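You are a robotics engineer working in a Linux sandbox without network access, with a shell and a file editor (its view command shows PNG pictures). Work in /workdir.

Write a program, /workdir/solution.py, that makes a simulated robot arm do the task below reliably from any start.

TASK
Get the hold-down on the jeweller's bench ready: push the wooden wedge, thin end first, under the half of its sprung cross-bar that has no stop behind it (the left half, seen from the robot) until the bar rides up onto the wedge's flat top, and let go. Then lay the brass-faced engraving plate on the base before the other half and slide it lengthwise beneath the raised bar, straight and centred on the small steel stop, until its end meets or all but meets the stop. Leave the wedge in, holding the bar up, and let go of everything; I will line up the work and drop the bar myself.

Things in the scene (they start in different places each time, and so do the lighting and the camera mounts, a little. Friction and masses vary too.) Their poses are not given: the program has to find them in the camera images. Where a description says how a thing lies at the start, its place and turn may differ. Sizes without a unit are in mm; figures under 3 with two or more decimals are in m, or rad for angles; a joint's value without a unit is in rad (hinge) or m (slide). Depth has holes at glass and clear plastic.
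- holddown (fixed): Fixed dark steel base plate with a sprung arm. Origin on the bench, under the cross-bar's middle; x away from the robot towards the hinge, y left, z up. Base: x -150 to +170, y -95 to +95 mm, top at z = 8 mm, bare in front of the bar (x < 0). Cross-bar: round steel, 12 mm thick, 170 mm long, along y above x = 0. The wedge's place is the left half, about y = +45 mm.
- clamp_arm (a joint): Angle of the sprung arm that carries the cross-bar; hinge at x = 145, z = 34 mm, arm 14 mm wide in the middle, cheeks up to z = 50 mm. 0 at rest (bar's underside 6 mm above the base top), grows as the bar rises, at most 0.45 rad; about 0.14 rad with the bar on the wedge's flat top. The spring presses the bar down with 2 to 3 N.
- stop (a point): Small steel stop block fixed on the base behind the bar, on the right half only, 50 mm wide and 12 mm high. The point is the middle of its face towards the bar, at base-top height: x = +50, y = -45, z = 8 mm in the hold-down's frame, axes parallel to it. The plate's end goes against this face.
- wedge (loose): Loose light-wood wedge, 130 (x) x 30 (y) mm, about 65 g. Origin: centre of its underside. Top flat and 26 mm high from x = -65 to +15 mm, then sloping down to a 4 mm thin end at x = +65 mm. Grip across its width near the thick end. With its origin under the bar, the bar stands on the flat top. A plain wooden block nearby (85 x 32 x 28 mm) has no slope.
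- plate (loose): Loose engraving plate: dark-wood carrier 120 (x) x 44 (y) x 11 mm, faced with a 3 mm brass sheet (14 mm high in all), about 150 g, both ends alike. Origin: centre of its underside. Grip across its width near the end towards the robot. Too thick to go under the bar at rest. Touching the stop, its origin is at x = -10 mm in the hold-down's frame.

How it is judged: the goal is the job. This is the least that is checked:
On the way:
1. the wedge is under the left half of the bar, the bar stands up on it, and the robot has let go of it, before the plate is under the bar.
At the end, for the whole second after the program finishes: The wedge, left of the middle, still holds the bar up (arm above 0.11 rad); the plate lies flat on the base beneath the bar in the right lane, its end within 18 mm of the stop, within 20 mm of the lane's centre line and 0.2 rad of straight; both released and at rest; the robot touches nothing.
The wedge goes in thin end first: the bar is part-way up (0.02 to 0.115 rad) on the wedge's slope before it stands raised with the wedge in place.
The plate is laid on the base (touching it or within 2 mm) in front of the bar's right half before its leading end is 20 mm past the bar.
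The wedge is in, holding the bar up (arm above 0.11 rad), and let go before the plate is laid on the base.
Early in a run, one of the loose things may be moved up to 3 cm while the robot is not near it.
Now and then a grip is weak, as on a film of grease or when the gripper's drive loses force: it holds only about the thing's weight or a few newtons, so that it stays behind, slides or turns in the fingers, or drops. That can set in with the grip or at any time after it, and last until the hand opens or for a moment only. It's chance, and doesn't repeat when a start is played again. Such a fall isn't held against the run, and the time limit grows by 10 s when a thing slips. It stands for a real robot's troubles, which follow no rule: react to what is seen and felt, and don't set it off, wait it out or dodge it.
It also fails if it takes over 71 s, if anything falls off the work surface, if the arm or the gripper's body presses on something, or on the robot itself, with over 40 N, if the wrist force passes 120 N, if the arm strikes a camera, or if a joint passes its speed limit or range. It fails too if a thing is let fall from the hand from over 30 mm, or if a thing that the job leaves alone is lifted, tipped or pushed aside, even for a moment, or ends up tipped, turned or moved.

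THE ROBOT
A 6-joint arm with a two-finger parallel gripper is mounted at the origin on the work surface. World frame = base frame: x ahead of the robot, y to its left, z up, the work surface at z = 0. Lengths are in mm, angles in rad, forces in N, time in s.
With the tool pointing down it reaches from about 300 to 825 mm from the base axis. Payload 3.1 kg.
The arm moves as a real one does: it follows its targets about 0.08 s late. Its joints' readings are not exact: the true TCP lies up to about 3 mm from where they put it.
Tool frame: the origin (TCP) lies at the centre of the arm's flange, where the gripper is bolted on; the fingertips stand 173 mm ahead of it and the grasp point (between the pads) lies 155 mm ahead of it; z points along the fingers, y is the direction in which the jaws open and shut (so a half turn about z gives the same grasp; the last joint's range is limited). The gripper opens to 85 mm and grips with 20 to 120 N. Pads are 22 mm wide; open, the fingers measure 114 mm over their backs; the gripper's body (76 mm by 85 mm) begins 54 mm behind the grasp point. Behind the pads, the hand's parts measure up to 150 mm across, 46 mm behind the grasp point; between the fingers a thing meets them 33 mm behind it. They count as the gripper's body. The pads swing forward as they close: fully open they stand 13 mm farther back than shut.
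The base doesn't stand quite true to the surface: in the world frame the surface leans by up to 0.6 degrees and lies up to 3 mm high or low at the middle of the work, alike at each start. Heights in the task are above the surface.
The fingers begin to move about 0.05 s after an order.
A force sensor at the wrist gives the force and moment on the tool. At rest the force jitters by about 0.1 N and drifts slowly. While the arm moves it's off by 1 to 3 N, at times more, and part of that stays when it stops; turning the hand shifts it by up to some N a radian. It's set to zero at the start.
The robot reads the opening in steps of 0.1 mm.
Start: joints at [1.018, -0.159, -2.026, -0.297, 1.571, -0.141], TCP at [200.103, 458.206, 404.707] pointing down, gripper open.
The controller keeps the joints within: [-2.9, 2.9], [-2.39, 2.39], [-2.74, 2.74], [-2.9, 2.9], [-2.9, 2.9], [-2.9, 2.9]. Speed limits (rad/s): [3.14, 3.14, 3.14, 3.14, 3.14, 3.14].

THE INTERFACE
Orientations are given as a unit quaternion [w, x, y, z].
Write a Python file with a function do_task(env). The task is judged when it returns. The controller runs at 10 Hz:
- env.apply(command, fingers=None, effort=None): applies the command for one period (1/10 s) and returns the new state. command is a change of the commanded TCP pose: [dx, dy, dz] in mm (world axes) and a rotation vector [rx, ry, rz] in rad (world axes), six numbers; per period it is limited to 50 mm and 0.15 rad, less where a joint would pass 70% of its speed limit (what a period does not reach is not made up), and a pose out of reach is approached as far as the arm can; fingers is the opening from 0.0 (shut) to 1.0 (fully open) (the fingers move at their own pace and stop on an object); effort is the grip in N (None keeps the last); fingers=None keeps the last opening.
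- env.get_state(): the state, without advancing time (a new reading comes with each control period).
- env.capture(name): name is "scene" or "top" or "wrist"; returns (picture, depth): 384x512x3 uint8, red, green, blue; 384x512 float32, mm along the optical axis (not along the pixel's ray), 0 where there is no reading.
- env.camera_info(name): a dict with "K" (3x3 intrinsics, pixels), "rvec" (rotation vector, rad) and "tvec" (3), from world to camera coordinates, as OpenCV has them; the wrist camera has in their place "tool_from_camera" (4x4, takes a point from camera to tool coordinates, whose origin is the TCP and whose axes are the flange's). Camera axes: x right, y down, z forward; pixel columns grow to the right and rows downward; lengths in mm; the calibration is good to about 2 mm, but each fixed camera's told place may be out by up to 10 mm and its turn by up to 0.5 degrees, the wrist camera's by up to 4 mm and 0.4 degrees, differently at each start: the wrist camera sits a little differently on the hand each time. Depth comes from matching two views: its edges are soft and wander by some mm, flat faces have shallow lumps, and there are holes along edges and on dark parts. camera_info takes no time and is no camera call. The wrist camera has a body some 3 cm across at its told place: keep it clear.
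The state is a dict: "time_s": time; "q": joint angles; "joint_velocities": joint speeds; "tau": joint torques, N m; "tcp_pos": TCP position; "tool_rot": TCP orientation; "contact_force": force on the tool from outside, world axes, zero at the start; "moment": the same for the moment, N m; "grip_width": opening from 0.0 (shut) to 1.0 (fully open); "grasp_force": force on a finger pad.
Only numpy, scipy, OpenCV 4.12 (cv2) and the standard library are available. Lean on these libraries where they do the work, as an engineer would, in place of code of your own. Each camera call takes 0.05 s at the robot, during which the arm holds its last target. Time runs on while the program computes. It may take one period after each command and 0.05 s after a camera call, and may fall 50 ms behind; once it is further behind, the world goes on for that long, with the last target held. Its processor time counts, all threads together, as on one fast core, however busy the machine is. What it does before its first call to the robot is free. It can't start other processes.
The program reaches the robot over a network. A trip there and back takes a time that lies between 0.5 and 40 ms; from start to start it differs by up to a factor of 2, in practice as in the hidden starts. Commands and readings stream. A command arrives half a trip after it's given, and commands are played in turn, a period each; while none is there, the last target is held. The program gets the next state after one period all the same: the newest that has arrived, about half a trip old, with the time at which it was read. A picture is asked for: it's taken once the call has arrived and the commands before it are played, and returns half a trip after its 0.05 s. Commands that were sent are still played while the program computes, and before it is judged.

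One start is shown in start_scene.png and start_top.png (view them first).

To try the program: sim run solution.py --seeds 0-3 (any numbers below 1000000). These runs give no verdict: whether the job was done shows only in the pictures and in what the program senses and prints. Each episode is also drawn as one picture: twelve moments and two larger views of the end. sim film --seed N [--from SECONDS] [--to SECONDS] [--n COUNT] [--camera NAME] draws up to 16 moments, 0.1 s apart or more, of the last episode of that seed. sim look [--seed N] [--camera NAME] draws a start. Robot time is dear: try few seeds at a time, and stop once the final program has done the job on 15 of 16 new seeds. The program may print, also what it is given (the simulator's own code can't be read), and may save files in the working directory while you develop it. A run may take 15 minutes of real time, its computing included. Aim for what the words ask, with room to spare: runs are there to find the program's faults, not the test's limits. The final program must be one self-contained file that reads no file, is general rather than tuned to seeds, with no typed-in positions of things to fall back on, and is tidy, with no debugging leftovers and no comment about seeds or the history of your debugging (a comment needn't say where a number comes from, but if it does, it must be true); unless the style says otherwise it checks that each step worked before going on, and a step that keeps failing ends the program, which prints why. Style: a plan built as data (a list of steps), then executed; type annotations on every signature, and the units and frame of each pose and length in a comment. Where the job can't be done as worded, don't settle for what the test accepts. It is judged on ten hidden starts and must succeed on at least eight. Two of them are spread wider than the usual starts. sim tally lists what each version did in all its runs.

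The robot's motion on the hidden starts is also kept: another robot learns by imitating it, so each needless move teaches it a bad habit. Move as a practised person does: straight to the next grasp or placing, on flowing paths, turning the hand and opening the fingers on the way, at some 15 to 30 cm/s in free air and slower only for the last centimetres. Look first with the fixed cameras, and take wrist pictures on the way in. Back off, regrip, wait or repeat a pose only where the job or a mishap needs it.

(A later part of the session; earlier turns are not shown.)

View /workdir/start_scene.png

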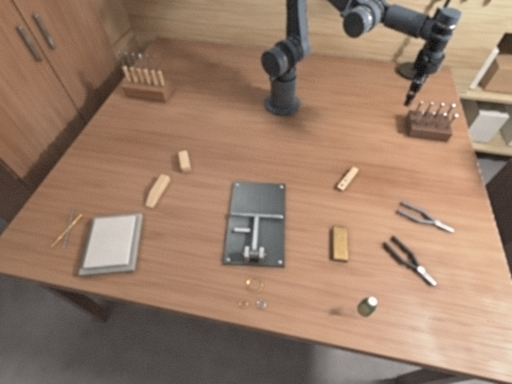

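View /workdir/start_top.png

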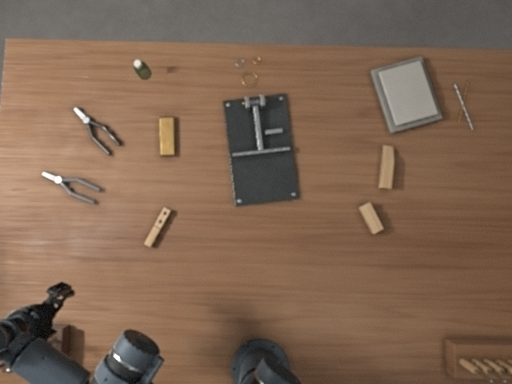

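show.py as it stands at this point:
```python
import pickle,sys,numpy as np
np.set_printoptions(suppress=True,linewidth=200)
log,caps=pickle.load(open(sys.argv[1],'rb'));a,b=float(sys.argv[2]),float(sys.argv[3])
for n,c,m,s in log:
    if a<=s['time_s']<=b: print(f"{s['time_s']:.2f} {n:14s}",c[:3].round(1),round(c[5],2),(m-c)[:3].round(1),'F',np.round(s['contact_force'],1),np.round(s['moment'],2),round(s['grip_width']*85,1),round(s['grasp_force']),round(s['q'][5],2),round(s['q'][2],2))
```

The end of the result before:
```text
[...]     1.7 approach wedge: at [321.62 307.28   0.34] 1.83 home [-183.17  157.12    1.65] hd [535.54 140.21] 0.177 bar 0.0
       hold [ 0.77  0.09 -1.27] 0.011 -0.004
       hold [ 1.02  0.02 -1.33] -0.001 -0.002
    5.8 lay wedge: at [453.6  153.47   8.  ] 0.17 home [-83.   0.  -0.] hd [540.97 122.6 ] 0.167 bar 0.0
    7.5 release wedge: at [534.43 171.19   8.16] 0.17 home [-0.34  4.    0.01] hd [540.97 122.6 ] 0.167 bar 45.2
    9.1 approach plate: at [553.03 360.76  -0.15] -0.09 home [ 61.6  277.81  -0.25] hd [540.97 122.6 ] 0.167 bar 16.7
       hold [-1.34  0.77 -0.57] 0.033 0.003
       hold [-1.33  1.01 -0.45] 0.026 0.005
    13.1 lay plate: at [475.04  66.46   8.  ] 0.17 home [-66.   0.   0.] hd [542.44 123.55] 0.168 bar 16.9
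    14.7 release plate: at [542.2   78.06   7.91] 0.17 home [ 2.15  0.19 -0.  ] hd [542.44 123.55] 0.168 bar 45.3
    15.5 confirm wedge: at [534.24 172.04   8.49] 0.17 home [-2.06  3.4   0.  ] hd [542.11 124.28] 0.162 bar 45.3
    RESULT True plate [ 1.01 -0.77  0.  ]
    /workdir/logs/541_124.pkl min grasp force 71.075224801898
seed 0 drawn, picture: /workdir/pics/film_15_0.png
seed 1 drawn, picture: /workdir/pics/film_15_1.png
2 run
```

View /workdir/pics/film_15_0.png

```bash
cd /workdir; python3 show.py logs/543_65.pkl 2 16; cat > caps.py <<'E'
import pickle,sys,numpy as np,cv2
log,caps=pickle.load(open(sys.argv[1],'rb'));ims=[]
for n,w,c,i,s in caps[int(sys.argv[2]):int(sys.argv[2])+12]:
    im=c[0][:,:,::-1].copy();cv2.putText(im,f"{w} {s['time_s']:.1f}",(5,20),0,.6,(0,255,0),2);ims.append(im)
while len(ims)%4: ims.append(ims[0]*0)
cv2.imwrite('pics/c.png',np.vstack([np.hstack(ims[i:i+4]) for i in range(0,len(ims),4)]))
E
python3 caps.py logs/543_65.pkl 2
```

View /workdir/pics/c.png

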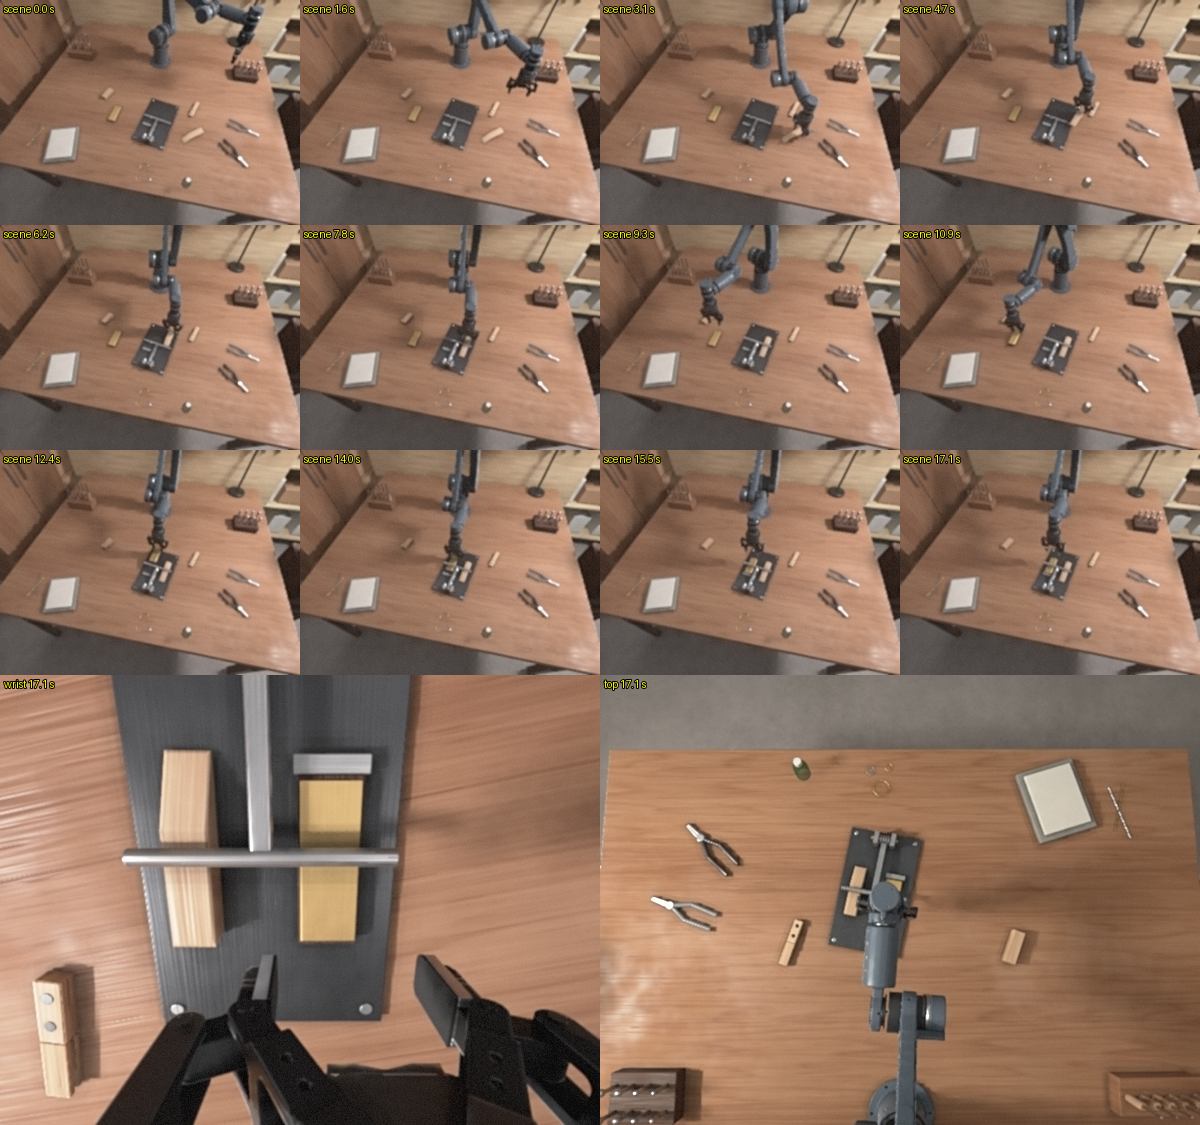

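```text
2.09 approach wedge [575.5 319.8 138.9] -0.81 [-22.1   7.8   6.8] F [ 3.  -5.3  0.2] [-0.2  -0.09 -0.06] 85.0 0 1.14 -1.73
2.19 approach wedge [589.1 314.9 126.9] -0.88 [-14.    2.4   8.1] F [ 2.  -5.6 -0.1] [-0.21 -0.11 -0.06] 85.0 0 1.22 -1.69
2.29 approach wedge [592.2 313.7 114.5] -0.9 [-3.9 -5.2  8.1] F [ 3.5 -5.2  0.3] [-0.15 -0.11 -0.05] 85.0 0 1.26 -1.67
2.46 grip wedge     [589.6 313.4 101.6] -0.9 [ 3.4 -3.6 10.6] F [ 2.3 -5.8  1.1] [-0.2  -0.08 -0.06] 80.5 0 1.28 -1.67
2.56 grip wedge     [585.7 313.   82.9] -0.9 [ 8.  -2.3 19.9] F [ 2.8 -6.2  1.9] [-0.21 -0.1  -0.07] 67.1 0 1.29 -1.68
2.66 grip wedge     [582.6 312.7  64.1] -0.91 [ 6.8 -2.3 18.8] F [ 2.4 -6.2 -0.4] [-0.21 -0.04 -0.08] 56.1 0 1.29 -1.7
2.76 grip wedge     [581.5 312.4  49.7] -0.91 [ 5.  -2.5 14.9] F [ 3.1 -5.1 -1.7] [-0.22 -0.05 -0.07] 55.9 0 1.29 -1.72
2.86 grip wedge     [581.3 312.3  38.7] -0.91 [ 4.2 -2.6 12. ] F [ 2.3 -6.9 -0.1] [-0.22 -0.08 -0.07] 55.9 0 1.29 -1.72
2.96 grip wedge     [581.3 312.2  28.6] -0.91 [ 3.4 -2.1 10.8] F [ 2.2 -6.2  0.6] [-0.21 -0.08 -0.05] 55.9 0 1.29 -1.73
3.06 grip wedge     [581.3 312.1  19.8] -0.91 [ 2.1 -1.3  8.5] F [ 2.7 -6.2  0.5] [-0.22 -0.07 -0.07] 55.9 0 1.29 -1.73
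3.16 grip wedge     [581.3 312.1  16.7] -0.91 [ 0.7 -0.9  3. ] F [ 1.8 -6.6 -1.4] [-0.23 -0.06 -0.06] 55.9 0 1.29 -1.73
3.26 grip wedge     [581.3 312.1  16.7] -0.91 [ 0.5 -0.4  0.5] F [ 2.5 -6.3 -0.2] [-0.22 -0.07 -0.07] 51.3 0 1.29 -1.73
3.36 grip wedge     [581.3 312.1  16.7] -0.91 [0.5 0.1 0.6] F [ 2.3 -6.5  0.1] [-0.21 -0.08 -0.08] 36.6 0 1.29 -1.73
3.46 grip wedge     [581.3 312.1  16.7] -0.91 [0.7 0.4 1.1] F [ 3.  -5.8  0.8] [-0.16 -0.12 -0.07] 28.5 71 1.29 -1.73
3.56 grip wedge     [581.3 312.1  16.7] -0.91 [0.6 0.4 0.9] F [ 1.5 -6.5  3.3] [-0.28  0.13 -0.07] 28.5 72 1.29 -1.73
3.66 carry wedge    [581.3 312.1  20.3] -0.91 [ 0.6  0.3 -2.7] F [ 2.2 -6.3  1.4] [-0.21 -0.03 -0.06] 28.5 72 1.29 -1.73
3.76 carry wedge    [581.3 312.3  30.9] -0.91 [ -1.4  -0.6 -12.7] F [ 2.2 -6.4 -2.2] [-0.19 -0.03 -0.05] 28.5 71 1.29 -1.73
3.86 carry wedge    [579.7 310.4  46.7] -0.9 [ -0.7   0.8 -17.5] F [ 2.7 -6.4 -1.9] [-0.21 -0.06 -0.08] 28.5 71 1.29 -1.74
4.02 carry wedge    [573.4 302.8  56.3] -0.87 [ 3.1  7.3 -9. ] F [ 2.1 -4.9 -1.4] [-0.17 -0.06 -0.09] 28.5 71 1.28 -1.75
4.12 carry wedge    [561.6 288.4  58.6] -0.81 [ 6.  14.8 -4.1] F [ 3.7 -6.5  0.6] [-0.16 -0.12 -0.06] 28.5 71 1.23 -1.79
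4.22 carry wedge    [547.1 270.7  58.8] -0.74 [ 6.2 20.1 -3. ] F [ 3.  -6.9  0.1] [-0.17 -0.09 -0.06] 28.5 71 1.16 -1.85
4.32 carry wedge    [532.5 252.9  59. ] -0.67 [ 5.6 22.5 -2.8] F [ 2.3 -3.5 -0.8] [ 0.04 -0.01 -0.06] 28.5 71 1.07 -1.92
4.42 carry wedge    [517.9 235.1  59.2] -0.6 [ 6.4 21.1 -2.6] F [ 1.4 -4.8 -0.7] [-0.14 -0.09 -0.05] 28.5 71 0.98 -2.0
4.52 carry wedge    [503.4 217.4  59.4] -0.52 [ 7.1 20.2 -2.3] F [ 3.4 -4.9 -1.7] [-0.17 -0.09 -0.07] 28.5 71 0.88 -2.07
4.62 carry wedge    [488.8 199.6  59.6] -0.45 [ 7.7 19.4 -2.1] F [ 3.3 -5.4 -0.9] [-0.16 -0.08 -0.05] 28.5 71 0.79 -2.13
4.72 carry wedge    [474.3 181.8  59.8] -0.38 [ 8.2 18.6 -1.9] F [ 2.7 -5.5 -0.7] [-0.18 -0.1  -0.04] 28.5 71 0.69 -2.2
4.82 carry wedge    [459.7 164.   60. ] -0.31 [ 8.6 18.  -1.7] F [ 3.4 -4.7 -1.5] [-0.15 -0.09 -0.05] 28.5 71 0.59 -2.27
4.92 carry wedge    [446.7 148.2  59. ] -0.25 [ 8.  16.2 -0.6] F [ 3.7 -4.3 -0.3] [-0.14 -0.11 -0.05] 28.5 71 0.5 -2.33
5.02 carry wedge    [438.8 138.5  53.7] -0.21 [ 5.1 10.1  3.1] F [ 4.2 -5.3 -0.6] [-0.16 -0.1  -0.05] 28.5 71 0.42 -2.38
5.12 carry wedge    [437.3 136.6  46.3] -0.2 [-0.   3.7  5.5] F [ 1.1 -5.1 -1.9] [-0.23  0.03 -0.05] 28.5 71 0.37 -2.41
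5.28 lay wedge      [433.7 135.8  40. ] -0.21 [2.9 2.  6.9] F [ 4.  -4.2  0.4] [-0.1  -0.15 -0.04] 28.5 71 0.36 -2.42
5.38 lay wedge      [430.1 135.1  32.1] -0.23 [3.  1.2 7.5] F [ 3.2 -3.4 -0.5] [-0.13 -0.1  -0.03] 28.5 71 0.37 -2.43
5.47 lay wedge      [429.7 135.   28.5] -0.23 [-0.   0.2  3.5] F [ 2.6 -4.  -1.4] [-0.13 -0.05 -0.04] 28.5 71 0.38 -2.44
5.58 lay wedge      [429.7 135.   27.5] -0.23 [-0.2  0.   1.1] F [ 3.  -3.9 -1. ] [-0.12 -0.08 -0.05] 28.5 71 0.38 -2.44
5.67 lay wedge      [429.7 135.   26.6] -0.23 [0.1 0.  1. ] F [ 3.5 -3.8 -0.6] [-0.12 -0.09 -0.05] 28.5 71 0.38 -2.44
5.78 lay wedge      [429.7 135.   25.7] -0.23 [0.3 0.  1.2] F [ 2.8 -4.1  1.3] [-0.12  0.03 -0.04] 28.5 72 0.38 -2.44
5.88 lay wedge      [429.7 135.   24.8] -0.23 [1.1 0.2 2. ] F [ 1.1 -4.   9.4] [-0.2   0.51 -0.05] 28.5 73 0.38 -2.44
5.97 slide wedge    [433.1 134.2  25. ] -0.23 [-1.7  1.1  1.7] F [-2.1 -4.6 22. ] [-0.39  1.22 -0.07] 28.5 74 0.38 -2.44
6.08 slide wedge    [439.9 132.8  25.5] -0.23 [-5.7  3.8  1.3] F [-0.3 -3.5 14.3] [-0.28  0.8  -0.06] 28.5 74 0.38 -2.43
6.17 slide wedge    [446.6 131.3  25.5] -0.23 [-6.9  6.8  1.4] F [-0.3 -3.7 14.1] [-0.2   0.67 -0.07] 28.5 73 0.37 -2.41
6.28 slide wedge    [453.4 129.9  25.5] -0.23 [-6.9  6.9  1.4] F [-0.6 -3.6 13. ] [-0.18  0.66 -0.05] 28.5 73 0.37 -2.39
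6.38 slide wedge    [460.1 128.4  25.4] -0.23 [-7.1  7.3  1.4] F [-2.7 -2.6 16.4] [-0.12  1.34 -0.04] 28.5 74 0.36 -2.38
6.47 slide wedge    [466.9 127.   25.4] -0.23 [-7.1  7.5  1.5] F [-3.7 -2.4 17. ] [-0.12  1.37 -0.04] 28.5 74 0.36 -2.36
6.58 slide wedge    [473.7 125.6  25.3] -0.23 [-7.   7.6  1.5] F [-3.9 -2.8 17. ] [-0.13  1.39 -0.03] 28.5 74 0.35 -2.34
6.67 slide wedge    [480.4 124.1  25.3] -0.23 [-7.   7.7  1.6] F [-3.2 -2.6 17.6] [-0.13  1.42 -0.05] 28.5 74 0.35 -2.32
6.78 slide wedge    [487.2 122.7  25.3] -0.23 [-6.9  7.8  1.7] F [-3.8 -2.7 17.3] [-0.13  1.46 -0.04] 28.5 74 0.35 -2.3
6.88 slide wedge    [493.9 121.2  25.2] -0.23 [-6.9  7.9  1.7] F [-3.3 -2.5 18.4] [-0.11  1.46 -0.03] 28.5 74 0.34 -2.28
6.97 slide wedge    [500.7 119.8  25.2] -0.23 [-6.7  7.9  1.8] F [-4.1 -2.6 18.6] [-0.12  1.59 -0.04] 28.5 74 0.34 -2.26
7.08 slide wedge    [507.4 118.3  25.2] -0.23 [-6.6  7.8  1.8] F [-1.9 -2.9 16.9] [-0.2   1.17 -0.06] 28.5 74 0.33 -2.24
7.17 slide wedge    [510.9 117.6  25.1] -0.23 [-4.1  7.2  1.9] F [-1.6 -2.7 16.3] [-0.22  1.09 -0.06] 28.5 74 0.33 -2.22
7.28 release wedge  [510.9 117.6  25.1] -0.23 [-2.4  6.2  0.3] F [ 3.9 -3.6 -0.1] [-0.1  -0.17 -0.06] 33.3 0 0.33 -2.21
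7.38 release wedge  [510.9 117.6  25.1] -0.23 [-3.1  4.9 -1.2] F [ 3.5 -4.   0.4] [-0.15 -0.11 -0.04] 48.0 0 0.33 -2.21
7.47 release wedge  [510.9 117.6  25.1] -0.23 [-2.4  3.6 -1.1] F [ 3.2 -3.6 -0.1] [-0.14 -0.11 -0.05] 52.0 0 0.33 -2.21
7.64 approach plate [510.9 117.6  28.7] -0.23 [-1.5  1.3 -4.6] F [ 3.5 -3.8 -0. ] [-0.12 -0.14 -0.05] 52.0 0 0.32 -2.21
7.74 approach plate [511.  117.7  39.3] -0.23 [ -3.   -0.3 -12.7] F [ 2.4 -3.3 -1.3] [-0.13 -0.07 -0.03] 52.0 0 0.32 -2.21
7.84 approach plate [511.1 117.8  56.7] -0.23 [ -1.5  -2.1 -17.2] F [ 3.6 -3.5 -0.4] [-0.13 -0.12 -0.05] 52.0 0 0.32 -2.2
7.94 approach plate [511.3 117.   81.2] -0.23 [ -0.9  -3.6 -22.7] F [ 2.7 -3.8  0. ] [-0.18 -0.11 -0.03] 52.0 0 0.32 -2.2
8.04 approach plate [511.5 109.2 106.5] -0.23 [ -0.5   2.9 -23.1] F [ 3.  -3.4 -0.7] [-0.1  -0.14 -0.05] 52.0 0 0.32 -2.18
8.14 approach plate [511.8  94.1 123.7] -0.22 [ -0.5  13.8 -15.8] F [ 1.9 -2.8  1.2] [-0.03 -0.11 -0.04] 52.0 0 0.3 -2.17
8.24 approach plate [512.1  70.6 133.6] -0.21 [-0.3 19.8 -9.7] F [ 3.6 -2.9  1.4] [-0.1  -0.11 -0.05] 52.0 0 0.26 -2.16
8.34 approach plate [512.4  42.8 135.9] -0.21 [ 0.4 23.5 -3.1] F [ 2.7 -4.3  2.2] [-0.11 -0.1  -0.04] 52.0 0 0.2 -2.16
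8.44 approach plate [512.6  14.9 136.1] -0.2 [ 2.5 23.5  1.2] F [ 2.4 -4.5  0.5] [-0.12 -0.12 -0.05] 52.0 0 0.14 -2.16
8.54 approach plate [512.9 -13.  136.3] -0.19 [ 3.1 23.2  1.9] F [ 3.5 -3.6 -0.5] [-0.12 -0.1  -0.04] 52.0 0 0.08 -2.17
8.64 approach plate [513.1 -40.9 136.5] -0.18 [ 2.5 23.   1.6] F [ 3.4 -6.  -0.5] [-0.13 -0.11 -0.04] 52.0 0 0.02 -2.17
8.74 approach plate [513.4 -68.9 136.7] -0.17 [ 0.6 23.3  1.1] F [ 4.4 -3.5  0.7] [-0.11 -0.08 -0.05] 52.0 0 -0.05 -2.16
8.84 approach plate [513.6 -96.8 136.9] -0.16 [ 0.1 23.5  0.9] F [ 2.5 -3.2 -1. ] [-0.12 -0.12 -0.04] 52.0 0 -0.11 -2.16
8.94 approach plate [ 513.9 -124.7  137.1] -0.15 [ 0.2 23.6  1.2] F [ 1.7 -4.4 -0.4] [-0.12 -0.09 -0.04] 52.0 0 -0.17 -2.14
9.04 approach plate [ 514.2 -152.5  136. ] -0.14 [ 0.4 23.5  2.3] F [ 2.7 -4.2  1.4] [-0.12 -0.12 -0.04] 52.0 0 -0.23 -2.12
9.14 approach plate [ 514.3 -175.3  131.7] -0.14 [-0.5 18.9  4.3] F [ 4.3 -3.9  1.6] [-0.14 -0.14 -0.05] 52.0 0 -0.28 -2.1
9.24 approach plate [ 514.4 -189.2  123.6] -0.13 [-3.1  6.8  6.6] F [ 3.8 -4.5 -0.4] [-0.17 -0.14 -0.06] 52.0 0 -0.32 -2.09
9.34 approach plate [ 514.4 -192.4  112.6] -0.13 [-2.8 -1.5  9.2] F [ 3.4 -4.2  0.1] [-0.17 -0.1  -0.04] 52.0 0 -0.34 -2.08
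9.50 grip plate     [ 512.4 -192.8   99.8] -0.13 [ 3.1 -4.3 13.8] F [ 3.8 -3.6  2.9] [-0.13 -0.17 -0.05] 56.7 0 -0.35 -2.08
9.60 grip plate     [ 509.5 -193.2   81.4] -0.13 [ 4.2 -3.  18.1] F [ 5.  -4.2  2.2] [-0.12 -0.11 -0.03] 69.5 0 -0.36 -2.1
9.70 grip plate     [ 507.3 -193.6   63.1] -0.13 [ 3.6 -2.7 17.7] F [ 3.6 -3.1 -0.3] [-0.11 -0.11 -0.04] 70.0 0 -0.36 -2.12
9.80 grip plate     [ 506.5 -193.7   49.2] -0.13 [ 2.1 -2.8 13.9] F [ 2.9 -3.2 -0.3] [-0.1  -0.1  -0.07] 70.0 0 -0.36 -2.13
9.90 grip plate     [ 506.3 -193.8   38.5] -0.13 [ 1.5 -3.3 11.2] F [ 2.2 -3.  -0.7] [-0.12 -0.08 -0.04] 70.0 0 -0.37 -2.14
10.00 grip plate     [ 506.2 -193.8   28.5] -0.13 [ 1.6 -3.4 10.7] F [ 3.1 -2.6 -0.5] [-0.13 -0.12 -0.04] 70.0 0 -0.37 -2.14
10.10 grip plate     [ 506.2 -193.8   20. ] -0.13 [ 1.6 -3.2  9.4] F [ 3.8 -3.5  0.1] [-0.12 -0.11 -0.04] 70.0 0 -0.37 -2.14
10.20 grip plate     [ 506.1 -193.8   16.9] -0.13 [ 0.5 -2.3  3.9] F [ 2.5 -3.  -1.3] [-0.13 -0.07 -0.04] 70.0 0 -0.37 -2.14
10.30 grip plate     [ 506.1 -193.8   16.9] -0.13 [ 0.2 -1.9  1. ] F [ 3.2 -4.  -0.2] [-0.13 -0.11 -0.05] 65.4 0 -0.37 -2.15
10.40 grip plate     [ 506.1 -193.8   16.9] -0.13 [ 0.2 -1.7  0.8] F [ 3.1 -3.7  0.1] [-0.13 -0.11 -0.04] 50.9 0 -0.37 -2.15
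10.50 grip plate     [ 506.1 -193.8   16.9] -0.13 [ 0.8 -1.6  1.3] F [ 3.4 -2.9 12.9] [-0.09 -0.17 -0.04] 41.6 74 -0.37 -2.15
10.60 grip plate     [ 506.1 -193.8   16.9] -0.13 [ 0.7 -1.6  1.3] F [ 3.  -3.2  4. ] [-0.02 -0.05 -0.05] 41.6 73 -0.37 -2.15
10.70 carry plate    [ 506.2 -193.8   20.5] -0.13 [ 0.6 -1.6 -2.3] F [ 4.7 -4.1  3.4] [-0.18 -0.33 -0.06] 41.6 73 -0.37 -2.15
10.80 carry plate    [ 506.2 -193.8   30.9] -0.13 [ -2.   -0.3 -11.6] F [ 1.9 -4.1 -3.2] [-0.09 -0.   -0.03] 41.6 72 -0.37 -2.15
10.90 carry plate    [ 506.4 -193.7   48.2] -0.13 [ -2.8   0.3 -17.9] F [ 4.1 -4.2 -2.9] [-0.11 -0.04 -0.05] 41.6 72 -0.37 -2.15
11.07 carry plate    [ 505.7 -191.2   65.8] -0.13 [ -4.3  -0.3 -19.4] F [ 2.1 -3.3 -6.9] [-0.08  0.15 -0.04] 41.6 72 -0.37 -2.15
11.17 carry plate    [ 502.5 -181.6   75.1] -0.13 [  0.7  -7.2 -11. ] F [ 2.  -3.6 -1.7] [-0.21 -0.05 -0.05] 41.6 72 -0.36 -2.15
11.27 carry plate    [ 496.5 -164.1   77.2] -0.14 [  5.  -14.7  -2.5] F [ 3.2 -4.9  0.2] [-0.22 -0.09 -0.04] 41.6 72 -0.34 -2.17
11.37 carry plate    [ 489.1 -142.6   77.2] -0.15 [  5.4 -17.6  -1.5] F [ 3.2 -5.  -1.6] [-0.18 -0.06 -0.03] 41.6 72 -0.31 -2.2
11.47 carry plate    [ 481.7 -121.1   77.2] -0.15 [  4.2 -17.1  -2.9] F [ 2.9 -4.4 -4.1] [-0.14 -0.   -0.05] 41.6 72 -0.27 -2.24
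11.57 carry plate    [474.3 -99.5  77.2] -0.16 [  4.5 -17.   -2.5] F [ 2.6 -3.4 -2. ] [-0.13 -0.04 -0.03] 41.6 72 -0.23 -2.28
11.67 carry plate    [466.8 -78.   77.2] -0.17 [  4.5 -17.   -2.4] F [ 3.2 -4.6 -1.2] [-0.12 -0.04 -0.04] 41.6 72 -0.18 -2.32
11.77 carry plate    [459.4 -56.4  77.2] -0.18 [  4.6 -17.1  -2.3] F [ 2.9 -4.7 -1.6] [-0.12 -0.05 -0.04] 41.6 72 -0.14 -2.35
11.87 carry plate    [452.  -34.9  77.2] -0.18 [  4.6 -17.1  -2.2] F [ 1.8 -4.2 -1.9] [-0.12 -0.06 -0.03] 41.6 72 -0.09 -2.39
11.97 carry plate    [444.6 -13.3  77.2] -0.19 [  4.6 -17.2  -2. ] F [ 3.7 -4.3 -2.7] [-0.12 -0.03 -0.04] 41.6 72 -0.04 -2.41
12.07 carry plate    [437.2   8.2  77.2] -0.2 [  4.7 -17.2  -1.9] F [ 3.6 -3.8 -2.4] [-0.13 -0.04 -0.04] 41.6 72 0.01 -2.44
12.17 carry plate    [430.5  27.7  75.3] -0.21 [  4.4 -15.6  -0.3] F [ 3.4 -3.8 -2.8] [-0.09 -0.06 -0.03] 41.6 72 0.06 -2.46
12.27 carry plate    [426.5  39.1  66.3] -0.21 [ 2.8 -7.6  6.2] F [ 2.1 -2.9 -2. ] [-0.1   0.04 -0.05] 41.6 72 0.11 -2.48
12.37 carry plate    [425.   43.   53.5] -0.21 [ 1.6  1.5 11.3] F [ 3.3 -3.4 -2.1] [-0.15 -0.05 -0.05] 41.6 72 0.13 -2.49
12.47 carry plate    [424.8  43.3  45.1] -0.21 [-0.5  4.9  7.7] F [ 2.2 -2.6 -2.4] [-0.15 -0.   -0.06] 41.6 72 0.14 -2.5
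12.62 lay plate      [425.5  43.   38.1] -0.21 [0.1 5.  6.7] F [ 3.8 -3.2 -0.3] [-0.1  -0.12 -0.04] 41.6 72 0.14 -2.51
12.72 lay plate      [426.   42.8  29.8] -0.21 [-0.1  4.7  7.7] F [ 3.2 -3.7 -1.5] [-0.09 -0.03 -0.05] 41.6 72 0.14 -2.51
12.82 lay plate      [426.1  42.8  26.3] -0.21 [-0.4  4.1  3.7] F [ 2.8 -3.8 -2.7] [-0.13 -0.   -0.05] 41.6 72 0.15 -2.51
12.93 lay plate      [426.   42.7  25.4] -0.21 [-0.1  3.   1.5] F [ 3.2 -4.2 -2.3] [-0.14 -0.02 -0.04] 41.6 72 0.15 -2.51
13.03 lay plate      [426.   42.7  24.4] -0.21 [0.2 2.3 1.3] F [ 3.5 -4.2 -1.8] [-0.11 -0.04 -0.04] 41.6 72 0.15 -2.51
13.12 lay plate      [426.   42.7  23.5] -0.21 [0.2 1.5 1.2] F [ 3.2 -3.8 -1.4] [-0.12 -0.04 -0.05] 41.6 72 0.15 -2.51
13.22 lay plate      [426.   42.7  22.6] -0.21 [0.6 0.9 1.5] F [ 2.3 -3.4  3.3] [-0.11  0.15 -0.05] 41.6 73 0.15 -2.51
13.32 slide plate    [429.4  42.   22.9] -0.21 [-2.1  1.3  1.1] F [-1.5 -3.3 17.8] [-0.13  0.87 -0.06] 41.6 74 0.15 -2.51
13.43 slide plate    [436.2  40.6  23.3] -0.21 [-5.6  2.8  0.7] F [-0.3 -1.9 11.8] [-0.04  0.65 -0.05] 41.6 74 0.15 -2.5
13.53 slide plate    [442.9  39.2  23.3] -0.21 [-6.2  2.8  0.8] F [ 0.2 -2.5  9. ] [-0.1   0.49 -0.06] 41.6 73 0.15 -2.48
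13.62 slide plate    [449.7  37.8  23.3] -0.21 [-6.1  2.8  0.9] F [ 0.  -3.2  9.1] [-0.1   0.51 -0.05] 41.6 74 0.15 -2.46
13.72 slide plate    [456.5  36.4  23.2] -0.21 [-6.1  2.8  0.9] F [-0.1 -3.   9.9] [-0.09  0.51 -0.05] 41.6 74 0.15 -2.44
13.82 slide plate    [463.2  35.   23.2] -0.21 [-6.   2.8  1. ] F [-0.3 -3.4 10.3] [-0.09  0.52 -0.05] 41.6 74 0.14 -2.42
13.93 slide plate    [470.   33.6  23.1] -0.21 [-5.9  2.8  1. ] F [-0.1 -3.8 10.9] [-0.1   0.55 -0.04] 41.6 74 0.14 -2.4
14.03 slide plate    [476.7  32.2  23.1] -0.21 [-5.9  2.9  1.1] F [-0.4 -3.5 11. ] [-0.09  0.56 -0.05] 41.6 74 0.14 -2.38
14.12 slide plate    [483.5  30.8  23. ] -0.21 [-5.8  2.9  1.1] F [ 0.2 -2.8 11.5] [-0.08  0.58 -0.06] 41.6 74 0.14 -2.36
14.22 slide plate    [487.7  29.9  23. ] -0.21 [-3.9  2.5  1.2] F [ 0.6 -2.9 11. ] [-0.11  0.57 -0.07] 41.6 74 0.14 -2.34
14.32 slide plate    [488.7  29.7  23. ] -0.21 [-1.3  1.9  1.2] F [ 0.5 -3.2 11.1] [-0.11  0.57 -0.05] 41.6 74 0.14 -2.33
14.43 slide plate    [489.7  29.5  23. ] -0.21 [-1.3  2.   1.2] F [-5.3 -3.  16.4] [-0.04  1.59 -0.09] 41.6 74 0.14 -2.33
14.53 release plate  [489.7  29.5  23. ] -0.21 [-1.6  2.  -0.1] F [ 4.4 -3.2  0.3] [-0.09 -0.17 -0.04] 46.4 0 0.14 -2.32
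14.62 release plate  [489.7  29.5  23. ] -0.21 [-2.   0.9 -0.9] F [ 3.2 -4.1 -0. ] [-0.14 -0.1  -0.05] 60.7 0 0.13 -2.32
14.72 release plate  [489.7  29.5  23. ] -0.21 [-1.5  0.4 -0.9] F [ 3.1 -4.1 -0.1] [-0.15 -0.11 -0.04] 66.0 0 0.13 -2.32
14.88 withdraw plate [489.7  29.6  25.8] -0.21 [-1.2  0.2 -3.8] F [ 3.2 -4.3 -0.2] [-0.14 -0.11 -0.04] 66.0 0 0.13 -2.32
14.98 withdraw plate [489.8  29.6  34.2] -0.21 [ -2.6  -0.3 -10.2] F [ 2.4 -3.3 -1.5] [-0.11 -0.09 -0.03] 66.0 0 0.13 -2.32
15.08 withdraw plate [489.9  29.7  48. ] -0.21 [ -1.7  -1.5 -13.7] F [ 2.5 -2.9 -0.4] [-0.15 -0.1  -0.04] 66.0 0 0.13 -2.32
15.18 withdraw plate [490.   29.8  67. ] -0.21 [ -1.5  -3.1 -17.8] F [ 3.2 -2.8 -0.8] [-0.13 -0.11 -0.04] 66.0 0 0.13 -2.31
15.28 withdraw plate [490.2  29.9  86.1] -0.21 [ -0.8  -4.2 -17.5] F [ 3.4 -2.9 -0.1] [-0.1  -0.11 -0.04] 66.0 0 0.13 -2.3
15.38 withdraw plate [490.3  30.   99.9] -0.21 [ -0.2  -4.4 -12.9] F [ 3.7 -4.5  1.1] [-0.12 -0.12 -0.05] 66.0 0 0.13 -2.29
15.48 withdraw plate [490.3  30.  108.2] -0.21 [-0.1 -4.5 -8.3] F [ 3.  -3.7  1.4] [-0.12 -0.11 -0.04] 66.0 0 0.13 -2.28
15.58 withdraw plate [490.3  30.  111.1] -0.21 [-0.1 -4.5 -3.9] F [ 3.5 -4.5  0.6] [-0.12 -0.12 -0.05] 66.0 0 0.13 -2.27
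```

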